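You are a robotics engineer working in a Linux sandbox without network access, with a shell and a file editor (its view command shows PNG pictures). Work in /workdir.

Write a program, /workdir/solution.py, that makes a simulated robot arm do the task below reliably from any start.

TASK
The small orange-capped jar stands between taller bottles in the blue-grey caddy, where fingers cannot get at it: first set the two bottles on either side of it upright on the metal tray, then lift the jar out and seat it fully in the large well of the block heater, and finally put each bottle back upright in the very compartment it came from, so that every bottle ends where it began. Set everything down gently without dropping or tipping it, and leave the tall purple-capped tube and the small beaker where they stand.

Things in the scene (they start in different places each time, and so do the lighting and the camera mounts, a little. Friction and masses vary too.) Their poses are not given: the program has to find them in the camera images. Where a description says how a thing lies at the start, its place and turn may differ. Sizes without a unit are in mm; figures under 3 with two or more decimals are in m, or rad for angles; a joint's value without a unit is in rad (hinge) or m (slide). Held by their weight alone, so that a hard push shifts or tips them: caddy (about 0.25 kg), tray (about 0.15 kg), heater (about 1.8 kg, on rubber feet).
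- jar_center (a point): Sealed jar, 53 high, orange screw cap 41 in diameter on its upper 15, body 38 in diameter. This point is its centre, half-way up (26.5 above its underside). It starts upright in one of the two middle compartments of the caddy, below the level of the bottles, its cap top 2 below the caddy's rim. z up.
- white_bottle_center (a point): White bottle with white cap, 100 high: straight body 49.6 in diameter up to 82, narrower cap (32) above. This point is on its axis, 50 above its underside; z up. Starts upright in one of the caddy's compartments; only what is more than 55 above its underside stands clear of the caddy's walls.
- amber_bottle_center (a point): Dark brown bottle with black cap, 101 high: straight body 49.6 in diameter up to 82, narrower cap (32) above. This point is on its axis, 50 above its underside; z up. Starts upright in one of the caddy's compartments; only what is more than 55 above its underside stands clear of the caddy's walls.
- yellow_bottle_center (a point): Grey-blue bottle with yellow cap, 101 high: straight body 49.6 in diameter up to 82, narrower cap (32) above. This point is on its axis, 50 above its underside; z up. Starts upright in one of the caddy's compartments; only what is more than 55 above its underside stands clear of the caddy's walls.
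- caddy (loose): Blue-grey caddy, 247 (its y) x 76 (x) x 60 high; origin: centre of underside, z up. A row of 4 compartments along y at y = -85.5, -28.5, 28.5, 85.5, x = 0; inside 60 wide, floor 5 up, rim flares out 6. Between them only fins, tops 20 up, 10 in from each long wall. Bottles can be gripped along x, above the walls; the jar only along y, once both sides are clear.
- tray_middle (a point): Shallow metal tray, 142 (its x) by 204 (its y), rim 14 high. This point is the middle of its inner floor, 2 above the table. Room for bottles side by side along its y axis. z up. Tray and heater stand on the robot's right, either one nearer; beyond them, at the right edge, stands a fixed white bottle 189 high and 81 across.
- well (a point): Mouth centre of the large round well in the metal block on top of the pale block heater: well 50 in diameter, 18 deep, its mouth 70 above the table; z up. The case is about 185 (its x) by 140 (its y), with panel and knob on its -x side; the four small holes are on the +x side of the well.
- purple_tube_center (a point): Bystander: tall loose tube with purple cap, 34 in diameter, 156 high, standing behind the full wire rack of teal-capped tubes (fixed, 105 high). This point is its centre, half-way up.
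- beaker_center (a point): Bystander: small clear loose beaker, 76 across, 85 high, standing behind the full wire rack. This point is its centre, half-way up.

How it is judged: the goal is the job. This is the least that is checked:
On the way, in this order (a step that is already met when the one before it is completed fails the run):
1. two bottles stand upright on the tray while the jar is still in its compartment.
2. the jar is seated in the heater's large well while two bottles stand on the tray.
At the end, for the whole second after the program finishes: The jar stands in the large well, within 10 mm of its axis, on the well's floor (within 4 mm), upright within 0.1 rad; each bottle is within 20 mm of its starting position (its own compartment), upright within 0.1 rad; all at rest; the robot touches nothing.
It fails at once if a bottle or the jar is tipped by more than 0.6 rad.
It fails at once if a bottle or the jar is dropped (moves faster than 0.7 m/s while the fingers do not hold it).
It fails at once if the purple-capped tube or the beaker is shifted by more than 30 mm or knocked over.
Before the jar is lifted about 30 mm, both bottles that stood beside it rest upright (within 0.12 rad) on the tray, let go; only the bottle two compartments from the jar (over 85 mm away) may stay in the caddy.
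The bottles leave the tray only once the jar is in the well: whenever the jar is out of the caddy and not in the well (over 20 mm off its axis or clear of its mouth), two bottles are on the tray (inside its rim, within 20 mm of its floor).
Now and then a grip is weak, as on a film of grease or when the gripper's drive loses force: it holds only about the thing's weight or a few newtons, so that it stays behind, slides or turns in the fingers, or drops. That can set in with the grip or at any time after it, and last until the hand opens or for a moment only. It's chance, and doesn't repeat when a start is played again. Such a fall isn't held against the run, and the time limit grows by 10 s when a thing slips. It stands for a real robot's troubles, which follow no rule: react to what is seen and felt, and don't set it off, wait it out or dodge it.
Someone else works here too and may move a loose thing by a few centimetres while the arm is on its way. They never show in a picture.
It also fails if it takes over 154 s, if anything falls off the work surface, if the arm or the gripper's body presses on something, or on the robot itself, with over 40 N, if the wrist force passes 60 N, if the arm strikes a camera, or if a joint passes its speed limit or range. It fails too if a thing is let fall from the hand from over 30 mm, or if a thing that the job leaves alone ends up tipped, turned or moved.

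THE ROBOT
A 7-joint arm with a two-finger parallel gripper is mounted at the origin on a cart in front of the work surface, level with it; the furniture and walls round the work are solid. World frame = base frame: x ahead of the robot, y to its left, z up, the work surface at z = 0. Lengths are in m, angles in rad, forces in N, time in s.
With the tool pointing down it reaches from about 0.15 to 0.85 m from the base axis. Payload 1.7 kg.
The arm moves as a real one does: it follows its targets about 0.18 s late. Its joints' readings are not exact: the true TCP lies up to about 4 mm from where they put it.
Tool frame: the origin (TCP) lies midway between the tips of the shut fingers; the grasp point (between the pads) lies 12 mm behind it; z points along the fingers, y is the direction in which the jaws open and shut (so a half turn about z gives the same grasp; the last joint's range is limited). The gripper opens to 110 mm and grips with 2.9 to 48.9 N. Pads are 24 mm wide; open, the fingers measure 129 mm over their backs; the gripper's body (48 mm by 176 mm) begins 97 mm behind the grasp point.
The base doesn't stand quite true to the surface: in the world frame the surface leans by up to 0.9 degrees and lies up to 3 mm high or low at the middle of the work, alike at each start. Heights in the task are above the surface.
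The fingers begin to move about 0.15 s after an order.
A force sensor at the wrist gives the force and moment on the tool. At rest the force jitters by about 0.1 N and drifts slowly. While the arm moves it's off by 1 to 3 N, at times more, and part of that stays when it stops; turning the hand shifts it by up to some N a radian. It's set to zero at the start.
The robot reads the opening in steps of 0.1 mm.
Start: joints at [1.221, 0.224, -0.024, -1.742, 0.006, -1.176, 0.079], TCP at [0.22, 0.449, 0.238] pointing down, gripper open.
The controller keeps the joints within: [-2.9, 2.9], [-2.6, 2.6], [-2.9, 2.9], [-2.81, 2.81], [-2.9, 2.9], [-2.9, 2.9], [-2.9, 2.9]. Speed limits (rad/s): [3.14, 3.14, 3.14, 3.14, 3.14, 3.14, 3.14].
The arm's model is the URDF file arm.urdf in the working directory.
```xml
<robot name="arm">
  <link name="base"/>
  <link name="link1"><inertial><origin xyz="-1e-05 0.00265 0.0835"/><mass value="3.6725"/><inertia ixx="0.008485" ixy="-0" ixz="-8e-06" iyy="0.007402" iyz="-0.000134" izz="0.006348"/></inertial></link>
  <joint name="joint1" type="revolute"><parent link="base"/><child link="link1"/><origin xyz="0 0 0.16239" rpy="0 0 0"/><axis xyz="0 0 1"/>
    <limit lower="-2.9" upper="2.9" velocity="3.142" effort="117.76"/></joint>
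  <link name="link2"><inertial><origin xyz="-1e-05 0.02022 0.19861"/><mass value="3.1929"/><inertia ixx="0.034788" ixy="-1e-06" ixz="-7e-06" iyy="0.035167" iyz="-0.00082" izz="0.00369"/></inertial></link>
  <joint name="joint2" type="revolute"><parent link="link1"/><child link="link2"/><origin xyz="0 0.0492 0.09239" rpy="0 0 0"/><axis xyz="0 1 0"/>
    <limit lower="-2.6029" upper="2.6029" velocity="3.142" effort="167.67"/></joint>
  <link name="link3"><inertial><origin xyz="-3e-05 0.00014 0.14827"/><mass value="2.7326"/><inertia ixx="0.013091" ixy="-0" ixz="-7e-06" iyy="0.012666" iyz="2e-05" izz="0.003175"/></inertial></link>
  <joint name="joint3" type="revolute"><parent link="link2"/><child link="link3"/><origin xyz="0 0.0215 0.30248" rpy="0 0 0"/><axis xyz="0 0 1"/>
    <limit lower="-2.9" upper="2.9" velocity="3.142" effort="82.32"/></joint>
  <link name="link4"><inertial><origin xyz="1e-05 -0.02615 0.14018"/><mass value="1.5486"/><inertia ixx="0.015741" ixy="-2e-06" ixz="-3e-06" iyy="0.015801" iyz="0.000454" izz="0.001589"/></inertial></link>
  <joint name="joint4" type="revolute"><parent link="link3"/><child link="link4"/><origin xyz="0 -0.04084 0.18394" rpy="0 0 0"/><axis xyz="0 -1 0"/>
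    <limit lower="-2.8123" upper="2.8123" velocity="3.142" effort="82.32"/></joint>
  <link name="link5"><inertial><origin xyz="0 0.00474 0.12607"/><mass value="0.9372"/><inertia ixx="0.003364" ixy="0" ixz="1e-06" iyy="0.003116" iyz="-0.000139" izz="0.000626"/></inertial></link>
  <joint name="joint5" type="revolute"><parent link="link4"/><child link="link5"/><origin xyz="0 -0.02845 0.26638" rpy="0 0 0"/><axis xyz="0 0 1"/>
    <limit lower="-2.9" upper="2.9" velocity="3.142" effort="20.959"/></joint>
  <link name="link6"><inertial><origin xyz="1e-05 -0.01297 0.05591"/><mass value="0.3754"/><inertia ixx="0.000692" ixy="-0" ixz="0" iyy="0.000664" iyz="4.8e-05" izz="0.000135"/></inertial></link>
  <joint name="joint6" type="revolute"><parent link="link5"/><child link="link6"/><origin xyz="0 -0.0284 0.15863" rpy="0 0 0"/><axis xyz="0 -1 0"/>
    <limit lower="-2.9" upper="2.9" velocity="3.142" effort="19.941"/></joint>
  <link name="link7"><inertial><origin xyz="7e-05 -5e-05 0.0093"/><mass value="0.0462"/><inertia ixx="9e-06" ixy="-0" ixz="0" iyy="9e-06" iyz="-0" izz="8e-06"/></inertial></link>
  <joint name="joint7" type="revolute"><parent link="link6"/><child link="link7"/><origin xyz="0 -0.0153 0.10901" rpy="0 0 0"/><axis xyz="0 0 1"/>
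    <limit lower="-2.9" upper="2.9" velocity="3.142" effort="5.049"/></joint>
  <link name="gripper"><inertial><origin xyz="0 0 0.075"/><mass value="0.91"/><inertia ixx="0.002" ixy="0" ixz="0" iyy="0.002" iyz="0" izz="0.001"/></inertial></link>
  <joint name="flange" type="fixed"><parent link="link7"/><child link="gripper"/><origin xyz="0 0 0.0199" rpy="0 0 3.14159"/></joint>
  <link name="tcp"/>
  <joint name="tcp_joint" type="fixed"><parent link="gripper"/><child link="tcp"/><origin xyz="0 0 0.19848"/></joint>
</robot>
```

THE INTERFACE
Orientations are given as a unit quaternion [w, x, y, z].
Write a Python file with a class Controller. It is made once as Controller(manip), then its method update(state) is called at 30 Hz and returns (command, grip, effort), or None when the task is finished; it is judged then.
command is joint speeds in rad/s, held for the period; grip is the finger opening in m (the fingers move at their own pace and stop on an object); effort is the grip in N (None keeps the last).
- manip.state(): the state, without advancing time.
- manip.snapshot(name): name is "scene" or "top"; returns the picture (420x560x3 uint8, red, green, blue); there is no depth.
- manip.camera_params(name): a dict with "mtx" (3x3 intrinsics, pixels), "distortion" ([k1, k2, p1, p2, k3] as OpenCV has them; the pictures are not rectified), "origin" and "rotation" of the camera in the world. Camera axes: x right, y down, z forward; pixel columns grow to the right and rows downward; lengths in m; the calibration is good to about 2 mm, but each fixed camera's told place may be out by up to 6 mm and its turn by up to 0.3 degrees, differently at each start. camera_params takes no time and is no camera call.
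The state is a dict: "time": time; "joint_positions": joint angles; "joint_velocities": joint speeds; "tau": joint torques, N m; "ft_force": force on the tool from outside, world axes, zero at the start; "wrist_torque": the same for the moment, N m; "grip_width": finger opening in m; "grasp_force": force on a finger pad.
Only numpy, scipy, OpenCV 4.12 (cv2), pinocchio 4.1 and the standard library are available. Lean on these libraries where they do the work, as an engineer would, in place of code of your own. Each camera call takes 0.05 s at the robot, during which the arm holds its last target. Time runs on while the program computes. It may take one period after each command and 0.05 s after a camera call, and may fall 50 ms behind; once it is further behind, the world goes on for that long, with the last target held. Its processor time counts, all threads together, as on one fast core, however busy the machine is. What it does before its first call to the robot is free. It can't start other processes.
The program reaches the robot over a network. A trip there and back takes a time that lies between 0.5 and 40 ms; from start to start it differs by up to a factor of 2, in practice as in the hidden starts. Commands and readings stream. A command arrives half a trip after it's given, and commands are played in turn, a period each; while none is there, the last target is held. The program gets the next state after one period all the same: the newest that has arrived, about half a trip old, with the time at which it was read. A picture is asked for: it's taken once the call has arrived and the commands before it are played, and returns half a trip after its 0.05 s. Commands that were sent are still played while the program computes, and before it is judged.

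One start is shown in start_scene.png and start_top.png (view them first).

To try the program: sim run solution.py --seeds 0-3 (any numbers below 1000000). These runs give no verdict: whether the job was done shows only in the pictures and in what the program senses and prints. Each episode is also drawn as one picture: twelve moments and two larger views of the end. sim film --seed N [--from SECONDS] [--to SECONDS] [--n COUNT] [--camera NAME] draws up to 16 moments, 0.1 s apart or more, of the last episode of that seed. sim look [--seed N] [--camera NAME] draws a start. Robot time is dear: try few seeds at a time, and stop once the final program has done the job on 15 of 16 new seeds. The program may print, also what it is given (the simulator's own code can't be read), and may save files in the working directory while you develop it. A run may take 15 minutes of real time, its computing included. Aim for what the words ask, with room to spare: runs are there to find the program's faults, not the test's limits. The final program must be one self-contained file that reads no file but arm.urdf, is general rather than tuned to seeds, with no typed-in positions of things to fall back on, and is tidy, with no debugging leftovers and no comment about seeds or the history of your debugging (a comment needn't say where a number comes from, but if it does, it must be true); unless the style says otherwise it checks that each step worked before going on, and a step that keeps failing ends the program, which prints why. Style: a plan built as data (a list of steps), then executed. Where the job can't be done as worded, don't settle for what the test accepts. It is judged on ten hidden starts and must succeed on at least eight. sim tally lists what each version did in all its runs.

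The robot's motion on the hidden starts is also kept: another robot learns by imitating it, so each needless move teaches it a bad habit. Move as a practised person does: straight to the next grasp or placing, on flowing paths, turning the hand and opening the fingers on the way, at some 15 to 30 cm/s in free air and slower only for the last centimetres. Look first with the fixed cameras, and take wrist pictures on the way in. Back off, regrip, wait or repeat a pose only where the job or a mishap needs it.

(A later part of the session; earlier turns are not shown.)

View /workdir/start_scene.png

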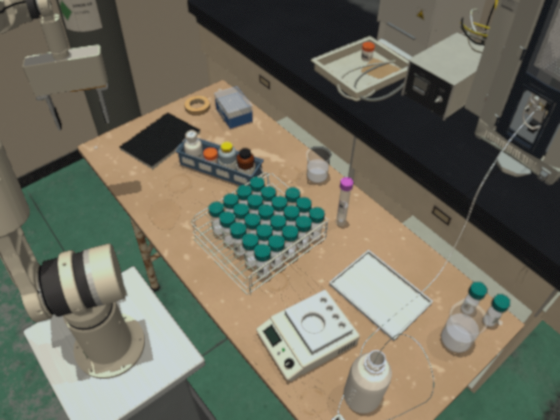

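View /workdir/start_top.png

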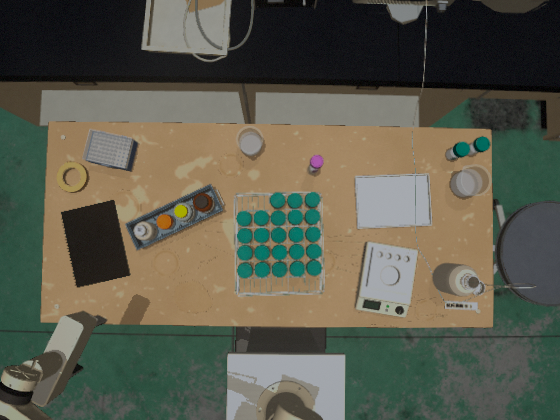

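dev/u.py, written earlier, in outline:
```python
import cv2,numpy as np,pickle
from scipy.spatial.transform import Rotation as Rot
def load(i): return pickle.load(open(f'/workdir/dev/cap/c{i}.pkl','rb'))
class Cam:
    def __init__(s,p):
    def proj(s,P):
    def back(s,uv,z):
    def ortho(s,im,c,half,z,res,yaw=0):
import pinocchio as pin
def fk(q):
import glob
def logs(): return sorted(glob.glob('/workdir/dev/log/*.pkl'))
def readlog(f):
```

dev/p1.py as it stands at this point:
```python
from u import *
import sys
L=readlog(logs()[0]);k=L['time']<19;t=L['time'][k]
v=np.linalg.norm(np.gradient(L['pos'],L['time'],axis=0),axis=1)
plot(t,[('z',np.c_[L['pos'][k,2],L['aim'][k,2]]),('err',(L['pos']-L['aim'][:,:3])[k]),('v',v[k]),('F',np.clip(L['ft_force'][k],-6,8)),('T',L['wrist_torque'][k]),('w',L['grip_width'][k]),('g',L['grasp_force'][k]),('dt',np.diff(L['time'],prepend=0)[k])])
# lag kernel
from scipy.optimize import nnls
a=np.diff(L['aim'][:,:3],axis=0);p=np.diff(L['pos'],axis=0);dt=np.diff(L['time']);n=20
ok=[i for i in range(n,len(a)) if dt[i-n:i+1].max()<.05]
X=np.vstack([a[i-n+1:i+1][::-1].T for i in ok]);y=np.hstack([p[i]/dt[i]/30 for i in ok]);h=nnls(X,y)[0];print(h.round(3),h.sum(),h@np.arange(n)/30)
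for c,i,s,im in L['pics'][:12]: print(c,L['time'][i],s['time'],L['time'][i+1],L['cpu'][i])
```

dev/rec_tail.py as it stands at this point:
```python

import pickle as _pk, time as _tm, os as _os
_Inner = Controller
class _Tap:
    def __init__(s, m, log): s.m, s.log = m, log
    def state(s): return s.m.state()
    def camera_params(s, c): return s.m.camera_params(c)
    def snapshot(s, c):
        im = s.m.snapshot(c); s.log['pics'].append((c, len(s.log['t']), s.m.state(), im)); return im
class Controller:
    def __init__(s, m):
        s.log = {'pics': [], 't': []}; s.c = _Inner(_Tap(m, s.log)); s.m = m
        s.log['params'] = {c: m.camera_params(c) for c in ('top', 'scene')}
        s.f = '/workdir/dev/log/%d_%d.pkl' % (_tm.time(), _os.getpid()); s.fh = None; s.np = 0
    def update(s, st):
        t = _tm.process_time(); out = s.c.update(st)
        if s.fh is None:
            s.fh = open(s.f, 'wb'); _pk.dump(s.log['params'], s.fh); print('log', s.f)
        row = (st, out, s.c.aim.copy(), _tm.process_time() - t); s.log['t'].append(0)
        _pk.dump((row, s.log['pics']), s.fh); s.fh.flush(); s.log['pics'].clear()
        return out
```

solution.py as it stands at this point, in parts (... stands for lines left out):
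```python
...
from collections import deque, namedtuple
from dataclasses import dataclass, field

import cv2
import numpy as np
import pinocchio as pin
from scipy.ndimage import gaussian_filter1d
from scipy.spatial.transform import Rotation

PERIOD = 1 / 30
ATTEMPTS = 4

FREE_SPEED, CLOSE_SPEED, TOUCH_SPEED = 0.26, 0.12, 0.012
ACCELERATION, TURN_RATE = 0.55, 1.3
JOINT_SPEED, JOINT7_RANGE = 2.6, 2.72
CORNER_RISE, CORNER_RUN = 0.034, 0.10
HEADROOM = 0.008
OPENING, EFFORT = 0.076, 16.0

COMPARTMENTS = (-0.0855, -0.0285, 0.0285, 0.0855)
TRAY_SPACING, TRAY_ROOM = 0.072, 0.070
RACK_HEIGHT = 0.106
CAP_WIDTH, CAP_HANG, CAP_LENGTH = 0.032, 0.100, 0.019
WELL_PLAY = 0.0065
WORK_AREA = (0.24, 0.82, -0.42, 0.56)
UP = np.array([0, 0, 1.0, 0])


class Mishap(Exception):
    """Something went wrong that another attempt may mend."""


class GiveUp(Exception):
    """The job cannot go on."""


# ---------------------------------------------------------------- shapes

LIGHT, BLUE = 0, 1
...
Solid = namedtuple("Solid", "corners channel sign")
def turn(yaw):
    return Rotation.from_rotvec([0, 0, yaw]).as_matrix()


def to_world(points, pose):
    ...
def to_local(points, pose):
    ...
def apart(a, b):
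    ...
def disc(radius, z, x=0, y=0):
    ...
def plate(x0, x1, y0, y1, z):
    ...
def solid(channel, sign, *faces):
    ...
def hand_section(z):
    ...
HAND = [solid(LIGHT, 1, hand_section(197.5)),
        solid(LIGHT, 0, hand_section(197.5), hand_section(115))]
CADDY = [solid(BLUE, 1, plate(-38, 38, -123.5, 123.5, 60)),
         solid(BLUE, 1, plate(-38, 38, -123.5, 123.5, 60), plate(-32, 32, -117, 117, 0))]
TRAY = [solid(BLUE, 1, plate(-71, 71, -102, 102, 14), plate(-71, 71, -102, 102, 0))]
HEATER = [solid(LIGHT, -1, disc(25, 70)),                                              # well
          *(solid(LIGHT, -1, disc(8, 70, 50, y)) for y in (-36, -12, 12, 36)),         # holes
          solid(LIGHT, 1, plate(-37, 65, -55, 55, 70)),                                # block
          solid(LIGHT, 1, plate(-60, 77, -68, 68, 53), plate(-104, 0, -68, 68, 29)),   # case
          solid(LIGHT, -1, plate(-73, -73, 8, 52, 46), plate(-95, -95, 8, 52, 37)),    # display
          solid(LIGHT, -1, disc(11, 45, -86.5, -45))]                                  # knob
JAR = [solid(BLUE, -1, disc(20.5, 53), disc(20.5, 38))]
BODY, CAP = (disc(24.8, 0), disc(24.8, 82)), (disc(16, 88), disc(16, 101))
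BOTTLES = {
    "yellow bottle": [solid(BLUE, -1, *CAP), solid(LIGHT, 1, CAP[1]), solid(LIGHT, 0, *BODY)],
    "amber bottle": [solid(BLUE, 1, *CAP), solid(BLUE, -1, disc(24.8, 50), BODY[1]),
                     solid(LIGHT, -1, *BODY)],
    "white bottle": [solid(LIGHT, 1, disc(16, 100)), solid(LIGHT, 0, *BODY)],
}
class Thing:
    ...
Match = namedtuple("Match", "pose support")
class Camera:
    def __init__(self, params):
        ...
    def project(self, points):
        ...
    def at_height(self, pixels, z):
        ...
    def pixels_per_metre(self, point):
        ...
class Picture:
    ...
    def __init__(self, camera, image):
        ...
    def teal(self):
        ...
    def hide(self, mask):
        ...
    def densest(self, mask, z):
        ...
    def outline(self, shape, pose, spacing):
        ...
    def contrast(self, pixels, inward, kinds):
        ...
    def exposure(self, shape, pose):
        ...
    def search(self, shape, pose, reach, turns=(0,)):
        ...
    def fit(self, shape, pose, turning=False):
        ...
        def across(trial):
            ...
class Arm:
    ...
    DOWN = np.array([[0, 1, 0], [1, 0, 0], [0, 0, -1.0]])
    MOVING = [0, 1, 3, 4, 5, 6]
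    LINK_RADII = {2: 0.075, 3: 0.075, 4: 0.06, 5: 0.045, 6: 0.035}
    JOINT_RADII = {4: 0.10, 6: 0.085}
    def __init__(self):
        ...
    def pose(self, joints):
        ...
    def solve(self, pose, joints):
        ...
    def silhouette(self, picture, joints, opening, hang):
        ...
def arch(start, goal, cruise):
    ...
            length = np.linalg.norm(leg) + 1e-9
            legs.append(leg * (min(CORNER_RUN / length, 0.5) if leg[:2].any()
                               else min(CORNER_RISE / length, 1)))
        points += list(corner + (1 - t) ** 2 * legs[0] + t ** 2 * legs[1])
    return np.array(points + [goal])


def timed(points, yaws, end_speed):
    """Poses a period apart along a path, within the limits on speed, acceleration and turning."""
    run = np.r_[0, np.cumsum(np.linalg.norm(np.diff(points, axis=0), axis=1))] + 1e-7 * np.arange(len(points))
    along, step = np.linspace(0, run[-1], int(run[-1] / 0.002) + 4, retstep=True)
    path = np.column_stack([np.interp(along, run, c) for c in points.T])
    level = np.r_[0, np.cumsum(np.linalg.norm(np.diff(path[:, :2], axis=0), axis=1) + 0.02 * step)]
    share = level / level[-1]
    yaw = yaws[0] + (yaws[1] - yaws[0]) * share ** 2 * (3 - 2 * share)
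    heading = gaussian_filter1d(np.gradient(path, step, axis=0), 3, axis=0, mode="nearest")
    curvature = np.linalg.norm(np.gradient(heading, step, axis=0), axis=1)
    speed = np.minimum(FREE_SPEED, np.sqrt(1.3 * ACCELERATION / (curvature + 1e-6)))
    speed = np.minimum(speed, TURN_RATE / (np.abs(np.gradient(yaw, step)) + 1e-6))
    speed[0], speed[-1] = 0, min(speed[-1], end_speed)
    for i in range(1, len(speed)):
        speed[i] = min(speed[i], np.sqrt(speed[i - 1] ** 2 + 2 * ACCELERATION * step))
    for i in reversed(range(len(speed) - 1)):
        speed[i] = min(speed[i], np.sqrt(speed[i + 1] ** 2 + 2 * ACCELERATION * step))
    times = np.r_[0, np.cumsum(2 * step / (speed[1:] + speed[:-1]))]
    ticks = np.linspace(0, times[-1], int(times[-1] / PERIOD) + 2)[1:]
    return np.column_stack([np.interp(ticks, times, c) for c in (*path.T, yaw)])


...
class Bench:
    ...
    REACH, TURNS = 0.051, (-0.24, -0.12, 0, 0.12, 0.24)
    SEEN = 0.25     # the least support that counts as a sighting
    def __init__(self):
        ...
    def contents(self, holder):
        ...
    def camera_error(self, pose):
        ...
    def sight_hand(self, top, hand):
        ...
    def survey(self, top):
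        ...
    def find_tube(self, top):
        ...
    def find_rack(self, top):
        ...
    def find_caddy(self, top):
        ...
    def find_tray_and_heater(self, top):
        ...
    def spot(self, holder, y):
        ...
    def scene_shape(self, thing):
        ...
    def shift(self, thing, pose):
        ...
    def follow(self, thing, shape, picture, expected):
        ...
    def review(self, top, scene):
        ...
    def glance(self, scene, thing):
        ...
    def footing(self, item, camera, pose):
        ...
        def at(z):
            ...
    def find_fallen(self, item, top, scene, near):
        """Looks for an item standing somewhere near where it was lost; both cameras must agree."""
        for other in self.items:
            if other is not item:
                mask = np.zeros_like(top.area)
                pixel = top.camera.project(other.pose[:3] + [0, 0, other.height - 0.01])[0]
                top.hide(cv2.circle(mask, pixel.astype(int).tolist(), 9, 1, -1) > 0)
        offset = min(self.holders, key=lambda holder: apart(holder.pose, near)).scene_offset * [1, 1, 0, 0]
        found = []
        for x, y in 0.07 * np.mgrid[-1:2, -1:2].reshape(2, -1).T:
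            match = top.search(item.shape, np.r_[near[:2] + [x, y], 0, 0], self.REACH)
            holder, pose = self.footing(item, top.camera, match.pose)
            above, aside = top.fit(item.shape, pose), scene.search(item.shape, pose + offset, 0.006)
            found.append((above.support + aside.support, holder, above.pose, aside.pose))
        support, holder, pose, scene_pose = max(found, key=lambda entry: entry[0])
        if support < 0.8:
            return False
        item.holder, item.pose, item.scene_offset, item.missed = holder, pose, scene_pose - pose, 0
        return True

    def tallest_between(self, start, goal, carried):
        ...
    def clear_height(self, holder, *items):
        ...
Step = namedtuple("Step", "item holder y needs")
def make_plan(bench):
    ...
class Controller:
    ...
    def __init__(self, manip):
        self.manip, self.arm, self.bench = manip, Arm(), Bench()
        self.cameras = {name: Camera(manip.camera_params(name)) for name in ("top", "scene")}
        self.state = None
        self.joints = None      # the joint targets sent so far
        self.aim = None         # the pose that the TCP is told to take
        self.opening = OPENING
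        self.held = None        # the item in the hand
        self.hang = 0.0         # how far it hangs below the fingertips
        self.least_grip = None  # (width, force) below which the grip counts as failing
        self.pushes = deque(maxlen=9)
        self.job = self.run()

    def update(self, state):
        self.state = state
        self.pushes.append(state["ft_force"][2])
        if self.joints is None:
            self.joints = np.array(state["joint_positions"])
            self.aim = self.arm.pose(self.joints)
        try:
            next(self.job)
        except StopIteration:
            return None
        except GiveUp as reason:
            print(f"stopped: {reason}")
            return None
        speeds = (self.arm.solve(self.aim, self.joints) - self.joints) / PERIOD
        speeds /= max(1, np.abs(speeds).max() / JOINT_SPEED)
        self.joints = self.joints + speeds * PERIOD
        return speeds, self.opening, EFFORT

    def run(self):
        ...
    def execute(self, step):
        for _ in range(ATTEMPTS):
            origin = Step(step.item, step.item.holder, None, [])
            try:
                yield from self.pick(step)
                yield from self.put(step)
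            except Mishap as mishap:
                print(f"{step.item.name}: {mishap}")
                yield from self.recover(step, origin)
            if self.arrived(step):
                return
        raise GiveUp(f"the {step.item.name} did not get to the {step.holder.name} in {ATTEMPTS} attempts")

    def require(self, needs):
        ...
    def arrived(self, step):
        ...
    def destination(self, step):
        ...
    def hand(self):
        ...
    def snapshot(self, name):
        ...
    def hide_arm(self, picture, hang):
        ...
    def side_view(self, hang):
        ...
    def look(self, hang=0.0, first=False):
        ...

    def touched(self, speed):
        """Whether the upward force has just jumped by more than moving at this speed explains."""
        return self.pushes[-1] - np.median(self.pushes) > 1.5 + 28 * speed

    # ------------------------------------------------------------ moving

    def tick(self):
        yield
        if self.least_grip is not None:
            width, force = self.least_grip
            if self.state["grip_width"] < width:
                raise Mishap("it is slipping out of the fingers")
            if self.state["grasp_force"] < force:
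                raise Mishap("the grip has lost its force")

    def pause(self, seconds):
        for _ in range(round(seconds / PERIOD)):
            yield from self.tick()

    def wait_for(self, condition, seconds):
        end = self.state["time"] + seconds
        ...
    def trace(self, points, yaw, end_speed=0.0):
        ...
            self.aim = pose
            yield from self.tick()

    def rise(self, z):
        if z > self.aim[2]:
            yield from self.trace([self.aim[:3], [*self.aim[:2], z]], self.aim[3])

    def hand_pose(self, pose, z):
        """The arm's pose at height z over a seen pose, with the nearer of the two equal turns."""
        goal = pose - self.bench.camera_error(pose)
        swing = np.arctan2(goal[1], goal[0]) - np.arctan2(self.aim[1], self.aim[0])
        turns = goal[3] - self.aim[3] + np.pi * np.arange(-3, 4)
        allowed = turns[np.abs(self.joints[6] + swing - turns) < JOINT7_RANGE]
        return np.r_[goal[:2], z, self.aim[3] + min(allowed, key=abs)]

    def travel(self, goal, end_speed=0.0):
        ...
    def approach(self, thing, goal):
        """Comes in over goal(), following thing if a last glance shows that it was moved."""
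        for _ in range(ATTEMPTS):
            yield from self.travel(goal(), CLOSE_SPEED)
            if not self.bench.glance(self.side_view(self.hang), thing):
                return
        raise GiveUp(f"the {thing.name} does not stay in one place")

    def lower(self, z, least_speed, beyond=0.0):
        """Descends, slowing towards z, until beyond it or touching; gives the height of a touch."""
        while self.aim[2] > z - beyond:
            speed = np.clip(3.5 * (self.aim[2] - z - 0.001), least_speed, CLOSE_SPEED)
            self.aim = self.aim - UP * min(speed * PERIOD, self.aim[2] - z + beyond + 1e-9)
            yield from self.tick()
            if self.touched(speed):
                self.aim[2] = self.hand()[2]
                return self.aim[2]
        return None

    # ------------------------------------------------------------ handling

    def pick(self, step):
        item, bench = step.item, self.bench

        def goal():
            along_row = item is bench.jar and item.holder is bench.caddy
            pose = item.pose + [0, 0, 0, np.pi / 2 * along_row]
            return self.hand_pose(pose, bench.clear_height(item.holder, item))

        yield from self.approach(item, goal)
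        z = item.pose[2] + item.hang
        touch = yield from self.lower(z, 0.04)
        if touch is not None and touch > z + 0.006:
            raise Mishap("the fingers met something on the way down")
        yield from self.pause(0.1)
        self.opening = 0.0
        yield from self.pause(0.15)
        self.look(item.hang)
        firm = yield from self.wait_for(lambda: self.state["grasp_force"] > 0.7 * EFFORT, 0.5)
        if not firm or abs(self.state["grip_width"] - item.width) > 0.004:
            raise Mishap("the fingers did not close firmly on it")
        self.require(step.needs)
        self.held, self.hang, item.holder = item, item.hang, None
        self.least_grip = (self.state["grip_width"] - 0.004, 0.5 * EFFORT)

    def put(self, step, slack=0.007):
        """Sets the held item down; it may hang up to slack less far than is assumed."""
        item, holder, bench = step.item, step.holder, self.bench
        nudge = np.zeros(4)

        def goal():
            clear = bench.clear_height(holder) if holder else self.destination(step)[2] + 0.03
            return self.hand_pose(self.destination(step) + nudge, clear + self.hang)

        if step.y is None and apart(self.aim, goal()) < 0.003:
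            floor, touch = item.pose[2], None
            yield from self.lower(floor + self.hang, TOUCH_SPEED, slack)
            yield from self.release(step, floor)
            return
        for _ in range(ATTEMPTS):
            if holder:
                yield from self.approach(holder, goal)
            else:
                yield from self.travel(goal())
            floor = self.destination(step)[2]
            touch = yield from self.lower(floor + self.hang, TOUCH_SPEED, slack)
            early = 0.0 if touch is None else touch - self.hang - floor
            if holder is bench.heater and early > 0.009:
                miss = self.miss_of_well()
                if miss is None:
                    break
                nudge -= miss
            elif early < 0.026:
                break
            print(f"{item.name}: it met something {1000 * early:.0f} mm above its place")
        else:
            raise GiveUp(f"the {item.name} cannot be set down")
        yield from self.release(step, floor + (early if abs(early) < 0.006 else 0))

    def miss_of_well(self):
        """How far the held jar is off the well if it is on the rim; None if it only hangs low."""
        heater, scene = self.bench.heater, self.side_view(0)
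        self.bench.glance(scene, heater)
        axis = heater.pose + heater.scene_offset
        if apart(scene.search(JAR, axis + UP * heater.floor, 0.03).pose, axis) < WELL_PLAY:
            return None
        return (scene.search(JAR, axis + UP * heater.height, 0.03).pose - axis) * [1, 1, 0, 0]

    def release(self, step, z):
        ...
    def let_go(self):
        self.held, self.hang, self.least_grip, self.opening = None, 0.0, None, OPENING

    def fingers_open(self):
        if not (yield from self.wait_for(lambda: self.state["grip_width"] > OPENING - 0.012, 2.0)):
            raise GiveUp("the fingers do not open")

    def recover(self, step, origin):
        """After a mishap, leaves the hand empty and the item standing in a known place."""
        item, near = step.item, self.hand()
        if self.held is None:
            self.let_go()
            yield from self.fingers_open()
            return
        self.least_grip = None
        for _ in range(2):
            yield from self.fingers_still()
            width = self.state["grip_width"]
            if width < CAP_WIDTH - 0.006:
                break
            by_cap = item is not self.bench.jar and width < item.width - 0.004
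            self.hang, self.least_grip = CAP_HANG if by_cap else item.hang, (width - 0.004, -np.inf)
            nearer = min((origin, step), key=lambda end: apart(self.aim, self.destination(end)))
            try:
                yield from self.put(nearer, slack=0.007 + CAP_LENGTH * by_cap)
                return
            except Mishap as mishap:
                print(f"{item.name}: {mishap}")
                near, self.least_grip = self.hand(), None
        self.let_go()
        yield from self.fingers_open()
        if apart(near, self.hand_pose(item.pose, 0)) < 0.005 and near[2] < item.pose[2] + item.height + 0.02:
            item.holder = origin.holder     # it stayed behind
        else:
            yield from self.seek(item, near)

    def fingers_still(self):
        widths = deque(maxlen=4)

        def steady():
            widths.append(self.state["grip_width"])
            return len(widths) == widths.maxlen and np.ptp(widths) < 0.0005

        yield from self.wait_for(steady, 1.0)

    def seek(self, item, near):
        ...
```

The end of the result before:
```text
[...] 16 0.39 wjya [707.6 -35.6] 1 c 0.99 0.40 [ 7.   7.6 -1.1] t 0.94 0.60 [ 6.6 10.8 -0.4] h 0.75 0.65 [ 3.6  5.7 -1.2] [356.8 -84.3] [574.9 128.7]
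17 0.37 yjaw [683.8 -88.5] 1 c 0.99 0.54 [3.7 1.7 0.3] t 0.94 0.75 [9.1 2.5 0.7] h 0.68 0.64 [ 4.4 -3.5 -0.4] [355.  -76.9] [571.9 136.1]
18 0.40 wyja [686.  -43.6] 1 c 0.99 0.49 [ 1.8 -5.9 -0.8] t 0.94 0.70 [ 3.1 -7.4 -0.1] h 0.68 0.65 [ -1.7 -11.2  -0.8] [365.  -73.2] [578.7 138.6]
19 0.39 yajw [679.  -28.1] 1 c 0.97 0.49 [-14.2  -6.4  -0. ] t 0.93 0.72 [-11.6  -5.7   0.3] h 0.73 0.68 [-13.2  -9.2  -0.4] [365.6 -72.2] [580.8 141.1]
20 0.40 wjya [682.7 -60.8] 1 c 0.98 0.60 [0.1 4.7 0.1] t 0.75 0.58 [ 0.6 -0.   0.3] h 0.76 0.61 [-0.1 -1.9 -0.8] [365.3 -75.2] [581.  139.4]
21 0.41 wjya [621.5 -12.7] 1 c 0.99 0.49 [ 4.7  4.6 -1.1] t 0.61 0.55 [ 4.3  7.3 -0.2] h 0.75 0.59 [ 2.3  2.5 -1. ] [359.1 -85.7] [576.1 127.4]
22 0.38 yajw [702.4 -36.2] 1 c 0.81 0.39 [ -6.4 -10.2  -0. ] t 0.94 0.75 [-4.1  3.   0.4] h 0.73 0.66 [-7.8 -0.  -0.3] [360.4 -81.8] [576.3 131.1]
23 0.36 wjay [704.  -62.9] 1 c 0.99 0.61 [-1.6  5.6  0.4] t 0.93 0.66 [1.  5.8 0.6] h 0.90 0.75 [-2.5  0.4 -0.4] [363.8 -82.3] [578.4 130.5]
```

```bash
cd /workdir; mkdir -p dev/old; mv dev/log/* dev/old/; sed -i 's/^PERIOD = 1 \/ 30/cv2.setNumThreads(1)\n\nPERIOD = 1 \/ 30/' solution.py
cat > dev/go.sh <<'E'
cd /workdir; cat solution.py $2 dev/rec_tail.py > dev/rec.py; sim run dev/rec.py --seeds $1
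E
sh dev/go.sh 2,3,6,7 || sh dev/go.sh 2-3
```

```text
seed 2: ran (54.78 s, 1.08 s of it while the program computed)
  peaks (forces smoothed over 0.04 s; joint_speed as a share of its limit): {'wrist_N': 12.91, 'joint_speed': 0.24}; upsets: ['tray was moved 19 mm at 7.2 s']
  printed:
    log /workdir/dev/log/1799220590_2247.pkl
    the tray has moved by 18 mm
    jar: the grip has lost its force
    done
seed 3: ran (49.18 s, 1.2 s of it while the program computed)
  peaks (forces smoothed over 0.04 s; joint_speed as a share of its limit): {'wrist_N': 17.34, 'joint_speed': 0.52}; upsets: ['tray was moved 25 mm at 5.7 s']
  printed:
    log /workdir/dev/log/1799220590_2248.pkl
    the tray has moved by 25 mm
    done
seed 6: ran (47.66 s, 1.18 s of it while the program computed)
  peaks (forces smoothed over 0.04 s; joint_speed as a share of its limit): {'wrist_N': 16.92, 'joint_speed': 0.52}
  printed:
    log /workdir/dev/log/1799220591_2252.pkl
    done
seed 7: ran (48.55 s, 1.16 s of it while the program computed)
  peaks (forces smoothed over 0.04 s; joint_speed as a share of its limit): {'wrist_N': 14.42, 'joint_speed': 0.29}
  printed:
    log /workdir/dev/log/1799220591_2251.pkl
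    done
seed 2 drawn, picture: /workdir/pics/film_34_2.png
seed 3 drawn, picture: /workdir/pics/film_34_3.png
seed 6 drawn, picture: /workdir/pics/film_34_6.png
seed 7 drawn, picture: /workdir/pics/film_34_7.png
4 run
```

```bash
cd /workdir/dev; cat > p1.py <<'E'
from u import *
import sys
L=readlog(logs()[int(sys.argv[1])]);k=(L['time']>float(sys.argv[2]))&(L['time']<float(sys.argv[3]));t=L['time'][k]
v=np.linalg.norm(np.gradient(L['pos'],L['time'],axis=0),axis=1)
plot(t,[('z',np.c_[L['pos'][k,2],L['aim'][k,2]]),('xy',L['pos'][k,:2]),('v',v[k]),('F',np.clip(L['ft_force'][k],-6,16)),('w',L['grip_width'][k]),('g',L['grasp_force'][k]),('dt',np.diff(L['time'],prepend=0)[k])])
E
python3 p1.py 0 0 32
```

View /workdir/dev/z.png

View /workdir/pics/film_34_2.png

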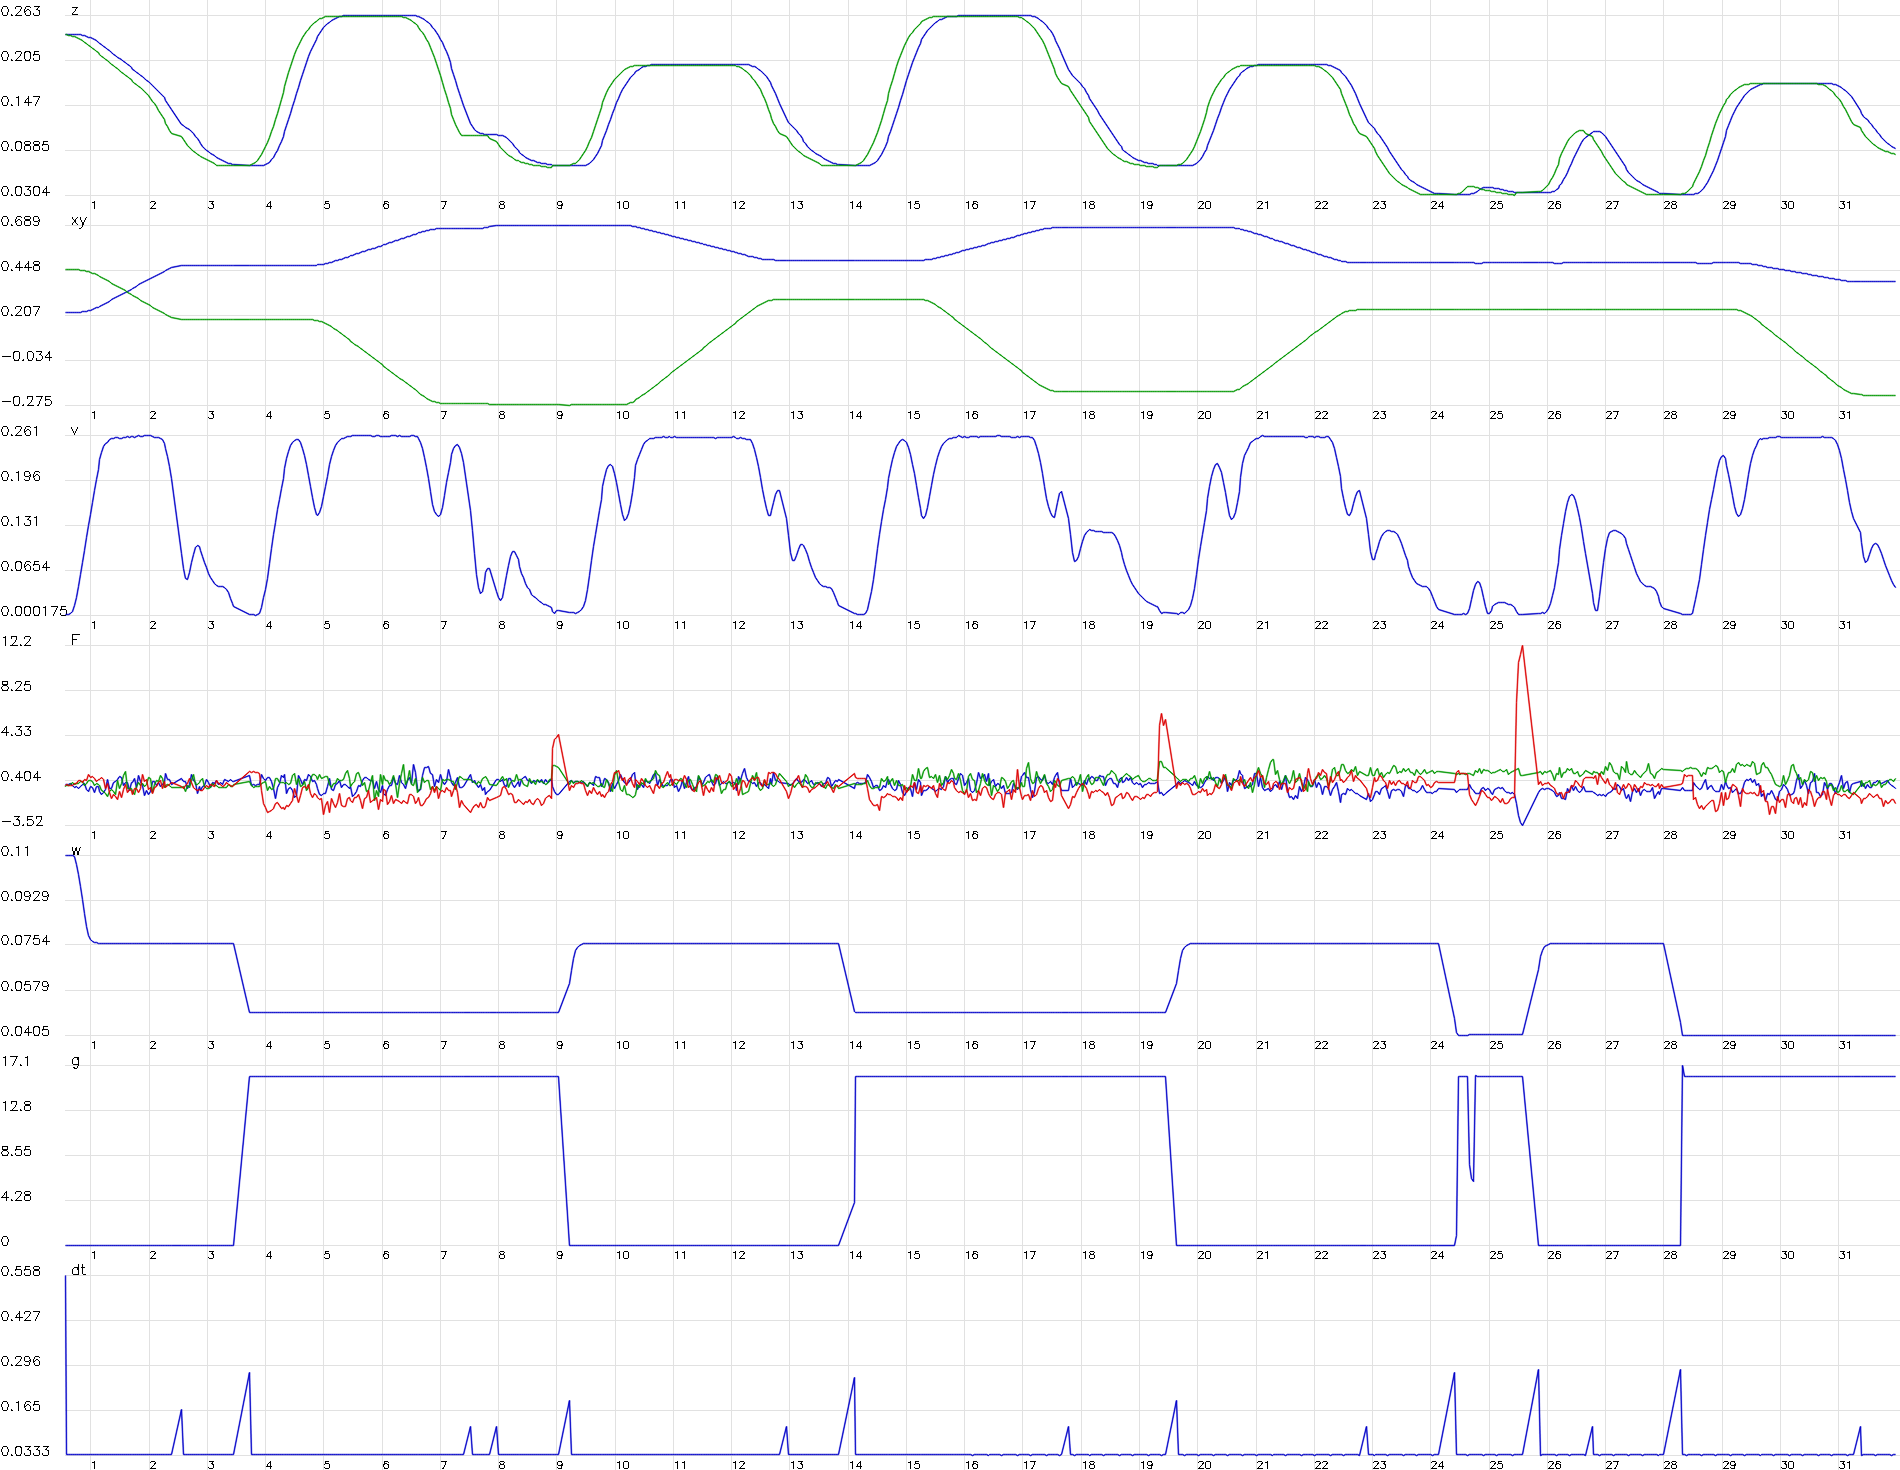

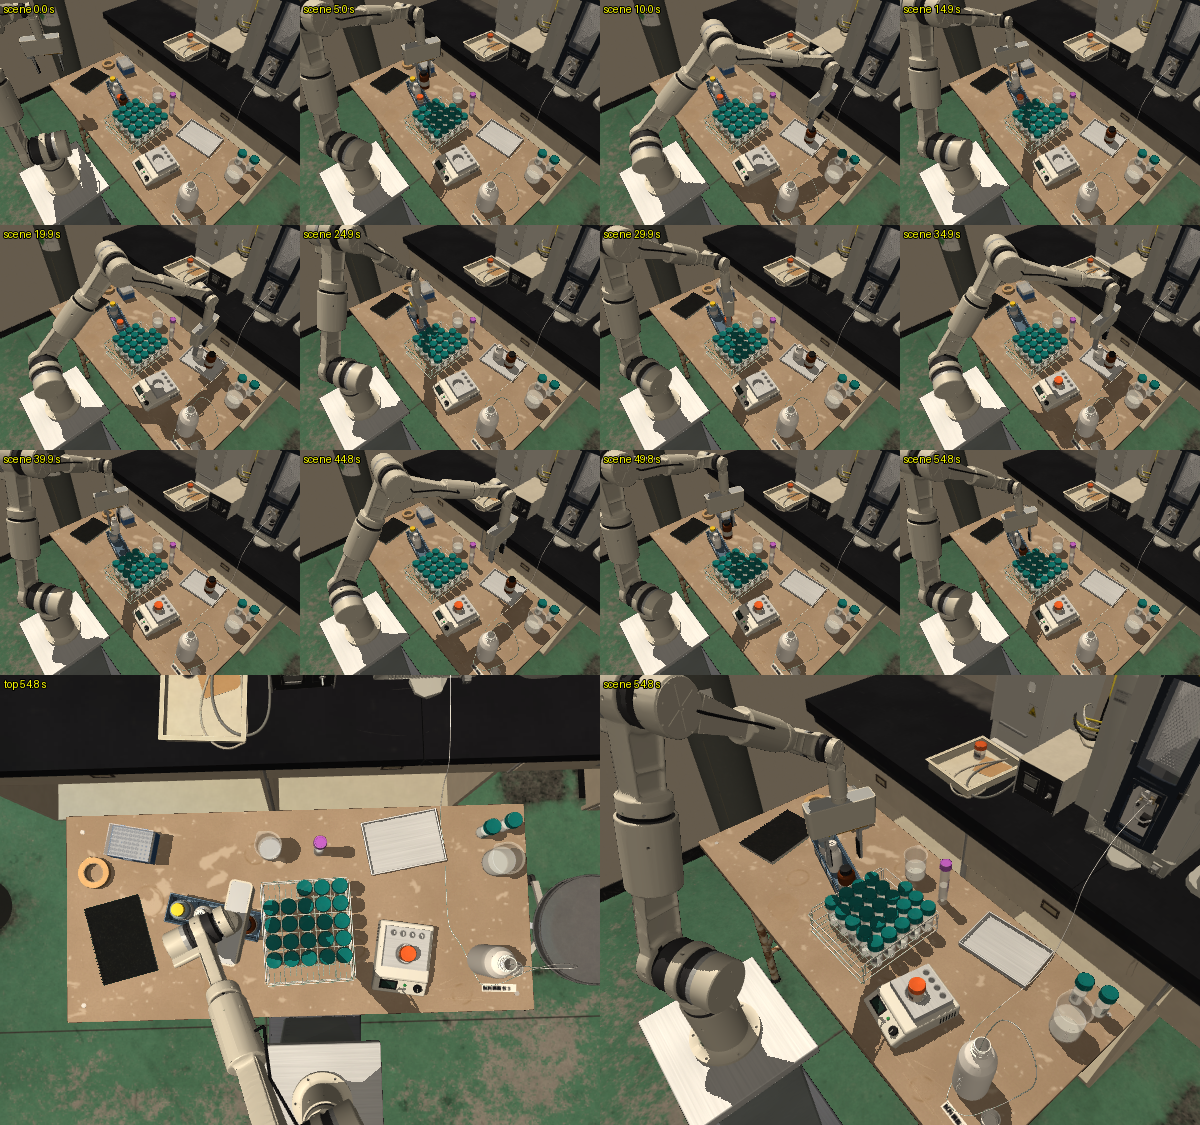

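```bash
cd /workdir; python3 - <<'E'
import re
s=open('solution.py').read()
def rep(a,b):
    global s
    assert s.count(a)==1,(s.count(a),a); s=s.replace(a,b)
def block(a,b,new):
    global s
    i=s.index(a);j=s.index(b,i) if b else len(s); s=s[:i]+new+s[j:]
rep("CORNER_RISE, CORNER_RUN = 0.034, 0.10","CORNER_RISE, CORNER_RUN = 0.040, 0.09")
rep("FREE_SPEED, CLOSE_SPEED, TOUCH_SPEED = 0.26, 0.12, 0.012","FREE_SPEED, CLOSE_SPEED, TOUCH_SPEED = 0.27, 0.12, 0.012")
rep('''    return Rotation.from_rotvec([0, 0, yaw]).as_matrix()''','''    return pin.rpy.rpyToMatrix(0, 0, yaw)''')
block("def arch(","def timed(",'''def arch(start, goal, cruise, clear):
    """Points from start up to the cruising height, across and down to goal.

    The corners are rounded from the heights in clear, one for each end, upwards.
    """
    t = np.linspace(0, 1, 40)[:, None]
    rise, over = np.r_[start[:2], max(cruise, start[2])], np.r_[goal[:2], cruise]
    run = (over - rise) * min(CORNER_RUN / apart(start, goal), 0.5)
    up, down = (np.r_[0, 0, max(end[2], z) - top[2]] for end, z, top in zip((start, goal), clear, (rise, over)))
    return np.vstack([start, rise + (1 - t) ** 2 * up + t ** 2 * run,
                      over - (1 - t) ** 2 * run + t ** 2 * down, goal])


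''')
rep("""    speed = np.minimum(FREE_SPEED, np.sqrt(1.3 * ACCELERATION / (curvature + 1e-6)))
""","""    speed = np.minimum(FREE_SPEED, np.sqrt(CORNERING / (curvature + 1e-6)))
    middle = np.searchsorted(share, 0.5)    # one swell of speed, without surges between the corners
    speed[middle::-1] = np.minimum.accumulate(speed[middle::-1])
    speed[middle:] = np.minimum.accumulate(speed[middle:])
""")
rep("ACCELERATION, TURN_RATE = 0.55, 1.3","ACCELERATION, CORNERING, TURN_RATE = 0.55, 0.9, 1.3")
rep('''        self.least_grip = None  # (width, force) below which the grip counts as failing
        self.pushes = deque(maxlen=9)
''','''        self.held_width = None  # the opening at which it is held, while that is watched
        self.lifting_from = None
        self.pushes, self.squeezes = deque(maxlen=9), deque(maxlen=8)
''')
rep('''        self.pushes.append(state["ft_force"][2])
''','''        self.pushes.append(state["ft_force"][2])
        self.squeezes.append(state["grasp_force"])
''')
block("    def tick(self):","    def pause(",'''    def tick(self):
        """Lets a period pass, watching the grip. A limp one matters while it is easy to put back."""
        yield
        if self.held_width is not None and self.state["grip_width"] < self.held_width - 0.004:
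            raise Mishap("it is slipping out of the fingers")
        if self.lifting_from is not None and apart(self.aim, self.lifting_from) < 0.03:
            if max(self.squeezes) < 0.5 * EFFORT:
                raise Mishap("the grip has lost its force")

''')
block("    def hand_pose(","    def lower(",'''    def hand_pose(self, item, holder, pose, z):
        """The hand's pose at height z over an item's pose, with the nearer of the two equal turns."""
        goal = pose - self.bench.camera_error(pose)
        if item is self.bench.jar and holder is self.bench.caddy:
            goal[3] += np.pi / 2
        swing = np.arctan2(goal[1], goal[0]) - np.arctan2(self.aim[1], self.aim[0])
        turns = goal[3] - self.aim[3] + np.pi * np.arange(-3, 4)
        allowed = turns[np.abs(self.joints[6] + swing - turns) < JOINT7_RANGE]
        return np.r_[goal[:2], z, self.aim[3] + min(allowed, key=abs)]

    def is_under(self, goal):
        return apart(self.aim, goal) < 0.003 and self.aim[2] < goal[2] and abs(self.aim[3] - goal[3]) < 0.1

    def travel(self, goal, end_speed=0.0):
        """Takes the hand to goal: in an arch, unless it is almost over it already."""
        start = self.aim
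        if apart(start, goal) < 0.06:
            yield from self.rise(goal[2] - 0.002)
            yield from self.trace([self.aim[:3], goal[:3]], goal[3])
            return
        clear = [self.bench.tallest_between(a, b, self.held) + self.hang + HEADROOM
                 for a, b in ((start, start), (goal, goal), (start, goal))]
        cruise = max(clear[2], goal[2]) + CORNER_RISE
        yield from self.trace(arch(start[:3], goal[:3], cruise, clear[:2]), goal[3], end_speed)

    def approach(self, thing, goal):
        """Comes in over goal(), following thing if a last glance shows that it was moved."""
        for _ in range(ATTEMPTS):
            yield from self.travel(goal(), CLOSE_SPEED)
            if thing is None or not self.bench.glance(self.side_view(self.hang), thing):
                return
        raise GiveUp(f"the {thing.name} does not stay in one place")

''')
block("    def pick(","    def miss_of_well(",'''    def pick(self, step):
        item = step.item

        def goal():
            return self.hand_pose(item, item.holder, item.pose, self.bench.clear_height(item.holder, item))

        if not self.is_under(goal()):
            yield from self.approach(item, goal)
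        z = item.pose[2] + item.hang
        touch = yield from self.lower(z, 0.04)
        if touch is not None and touch > z + 0.006:
            raise Missed("the fingers met something on the way down")
        yield from self.pause(0.07)
        self.opening = 0.0
        yield from self.pause(0.17)
        self.look(item.hang)
        self.require(step.needs)
        firm = yield from self.wait_for(lambda: self.state["grasp_force"] > 0.7 * EFFORT, 0.5)
        if abs(self.state["grip_width"] - item.width) > 0.004:
            raise Missed("it is not between the fingers")
        if not firm:
            raise Mishap("the fingers do not close firmly")
        self.held, self.hang, item.holder = item, item.hang, None
        self.held_width, self.lifting_from = self.state["grip_width"], self.aim

    def put(self, step, slack=0.007):
        """Sets the held item down; it may hang up to slack less far than is assumed."""
        item, holder, bench = step.item, step.holder, self.bench
        nudge = np.zeros(4)

        def goal():
            pose = self.destination(step)
            clear = bench.clear_height(holder) if holder else pose[2] + 0.03
            return self.hand_pose(item, holder, pose + nudge, clear + self.hang)

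        for attempt in range(ATTEMPTS):
            if attempt or not self.is_under(goal()):
                yield from self.approach(holder, goal)
            floor = self.destination(step)[2]
            touch = yield from self.lower(floor + self.hang, TOUCH_SPEED, slack)
            early = 0.0 if touch is None else touch - self.hang - floor
            if holder is bench.heater and early > 0.009:
                miss = self.miss_of_well()
                if miss is None:
                    break
                nudge -= miss
            elif early < 0.026:     # no more than it can have slid in the fingers
                break
            print(f"{item.name}: it met something {1000 * early:.0f} mm above its place")
        else:
            raise GiveUp(f"the {item.name} cannot be set down")
        yield from self.release(step, floor + (early if abs(early) < 0.006 else 0))

''')
rep("""        self.held, self.hang, self.least_grip, self.opening = None, 0.0, None, OPENING
""","""        self.held = self.held_width = self.lifting_from = None
        self.hang, self.opening = 0.0, OPENING
""")
block("    def recover(","    def fingers_still(",'''    def recover(self, mishap, step, origin):
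        """Leaves the hand empty and the item standing in a known place."""
        item, near = step.item, self.hand()
        lost = self.held is not None or isinstance(mishap, Missed)
        for _ in range(2 if self.held else 0):
            self.held_width = self.lifting_from = None
            yield from self.fingers_still()
            width = self.state["grip_width"]
            if width < CAP_WIDTH - 0.006:
                break
            by_cap = item is not self.bench.jar and width < item.width - 0.004
            self.hang, self.held_width = CAP_HANG if by_cap else item.hang, width
            nearer = min((origin, step), key=lambda end: apart(self.aim, self.destination(end)))
            try:
                return (yield from self.put(nearer, slack=0.007 + CAP_LENGTH * by_cap))
            except Mishap as again:
                print(f"{item.name}: {again}")
                near = self.hand()
        stayed_behind = (self.held is not None and near[2] < item.pose[2] + item.height + 0.02
                         and apart(near + self.bench.camera_error(near), item.pose) < 0.006)
        self.let_go()
        yield from self.fingers_open()
        if stayed_behind:
            item.holder = origin.holder
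        elif lost:
            yield from self.seek(item, near)

''')
rep("yield from self.recover(step, origin)","yield from self.recover(mishap, step, origin)")
rep('''class GiveUp(''','''class Missed(Mishap):
    """A thing is not where the fingers went for it."""


class GiveUp(''')
rep("scene.search(item.shape, pose + offset, 0.006)","scene.search(item.shape, pose + offset, 0.009)")
open('solution.py','w').write(s)
t=open('dev/rec_tail.py').read()
t=t.replace("im = s.m.snapshot(c); s.log['pics'].append((c, len(s.log['t']), s.m.state(), im))","""im = s.m.snapshot(c); st = dict(s.m.state()); C = s.C; b = C.bench
        import sys
        f = sys._getframe(); names = []
        while f: names.append(f.f_code.co_name); th = f.f_locals.get('thing') if f.f_code.co_name == 'approach' else None; st.update({'thing': th.name} if th else {}); st.update({'hang': f.f_locals['hang']} if f.f_code.co_name == 'side_view' else {}); f = f.f_back
        st['stack'] = names[:6]; st['held'] = C.held and C.held.name; st['sight'] = list(b.sightings); st['rack'] = b.rack
        st['bench'] = {t.name: (None if t.pose is None else t.pose.copy(), t.holder and t.holder.name, t.scene_offset.copy(), t.missed) for t in b.holders + b.items + [b.tube]}
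        s.log['pics'].append((c, len(s.log['t']), st, im))""").replace("s.c = _Inner(_Tap(m, s.log));","tap = _Tap(m, s.log); s.c = tap.C = _Inner(tap);")
open('dev/rec_tail.py','w').write(t)
E
mv dev/log/* dev/old/; sh dev/go.sh 8-15
```

```text
seed 8: ran (51.35 s, 1.01 s of it while the program computed)
  peaks (forces smoothed over 0.04 s; joint_speed as a share of its limit): {'wrist_N': 13.06, 'joint_speed': 0.28}; upsets: ['tray was moved 16 mm at 7.1 s']
  printed:
    log /workdir/dev/log/1799220766_2374.pkl
    the tray has moved by 15 mm
    done
seed 9: ran (48.39 s, 1.27 s of it while the program computed)
  peaks (forces smoothed over 0.04 s; joint_speed as a share of its limit): {'wrist_N': 21.02, 'joint_speed': 0.6}; upsets: ['tray was moved 22 mm at 6.7 s']
  printed:
    log /workdir/dev/log/1799220766_2375.pkl
    the tray has moved by 22 mm
    done
seed 10: ran (48.52 s, 1.18 s of it while the program computed)
  peaks (forces smoothed over 0.04 s; joint_speed as a share of its limit): {'wrist_N': 15.96, 'joint_speed': 0.26}
  printed:
    log /workdir/dev/log/1799220766_2377.pkl
    done
seed 11: ran (50.84 s, 1.0 s of it while the program computed)
  peaks (forces smoothed over 0.04 s; joint_speed as a share of its limit): {'wrist_N': 9.03, 'joint_speed': 0.25}
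  printed:
    log /workdir/dev/log/1799220766_2376.pkl
    the caddy has moved by 7 mm
    the caddy has moved by 10 mm
    done
seed 12: ran (49.53 s, 0.83 s of it while the program computed)
  peaks (forces smoothed over 0.04 s; joint_speed as a share of its limit): {'wrist_N': 11.53, 'joint_speed': 0.28}
  printed:
    log /workdir/dev/log/1799220833_2410.pkl
    done
seed 13: ran (48.68 s, 1.12 s of it while the program computed)
  peaks (forces smoothed over 0.04 s; joint_speed as a share of its limit): {'wrist_N': 21.32, 'joint_speed': 0.56}; upsets: ['tray was moved 32 mm at 6.1 s']
  printed:
    log /workdir/dev/log/1799220882_2418.pkl
    the tray has moved by 32 mm
    the caddy has moved by 8 mm
    done
seed 14: ran (48.81 s, 1.15 s of it while the program computed)
  peaks (forces smoothed over 0.04 s; joint_speed as a share of its limit): {'wrist_N': 15.93, 'joint_speed': 0.45}
  printed:
    log /workdir/dev/log/1799220896_2426.pkl
    done
seed 15: ran (50.81 s, 1.05 s of it while the program computed)
  peaks (forces smoothed over 0.04 s; joint_speed as a share of its limit): {'wrist_N': 12.37, 'joint_speed': 0.28}
  printed:
    log /workdir/dev/log/1799220903_2434.pkl
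    done
seed 8 drawn, picture: /workdir/pics/film_42_8.png
seed 9 drawn, picture: /workdir/pics/film_42_9.png
seed 10 drawn, picture: /workdir/pics/film_42_10.png
seed 11 drawn, picture: /workdir/pics/film_42_11.png
seed 12 drawn, picture: /workdir/pics/film_42_12.png
seed 13 drawn, picture: /workdir/pics/film_42_13.png
seed 14 drawn, picture: /workdir/pics/film_42_14.png
seed 15 drawn, picture: /workdir/pics/film_42_15.png
8 run
```

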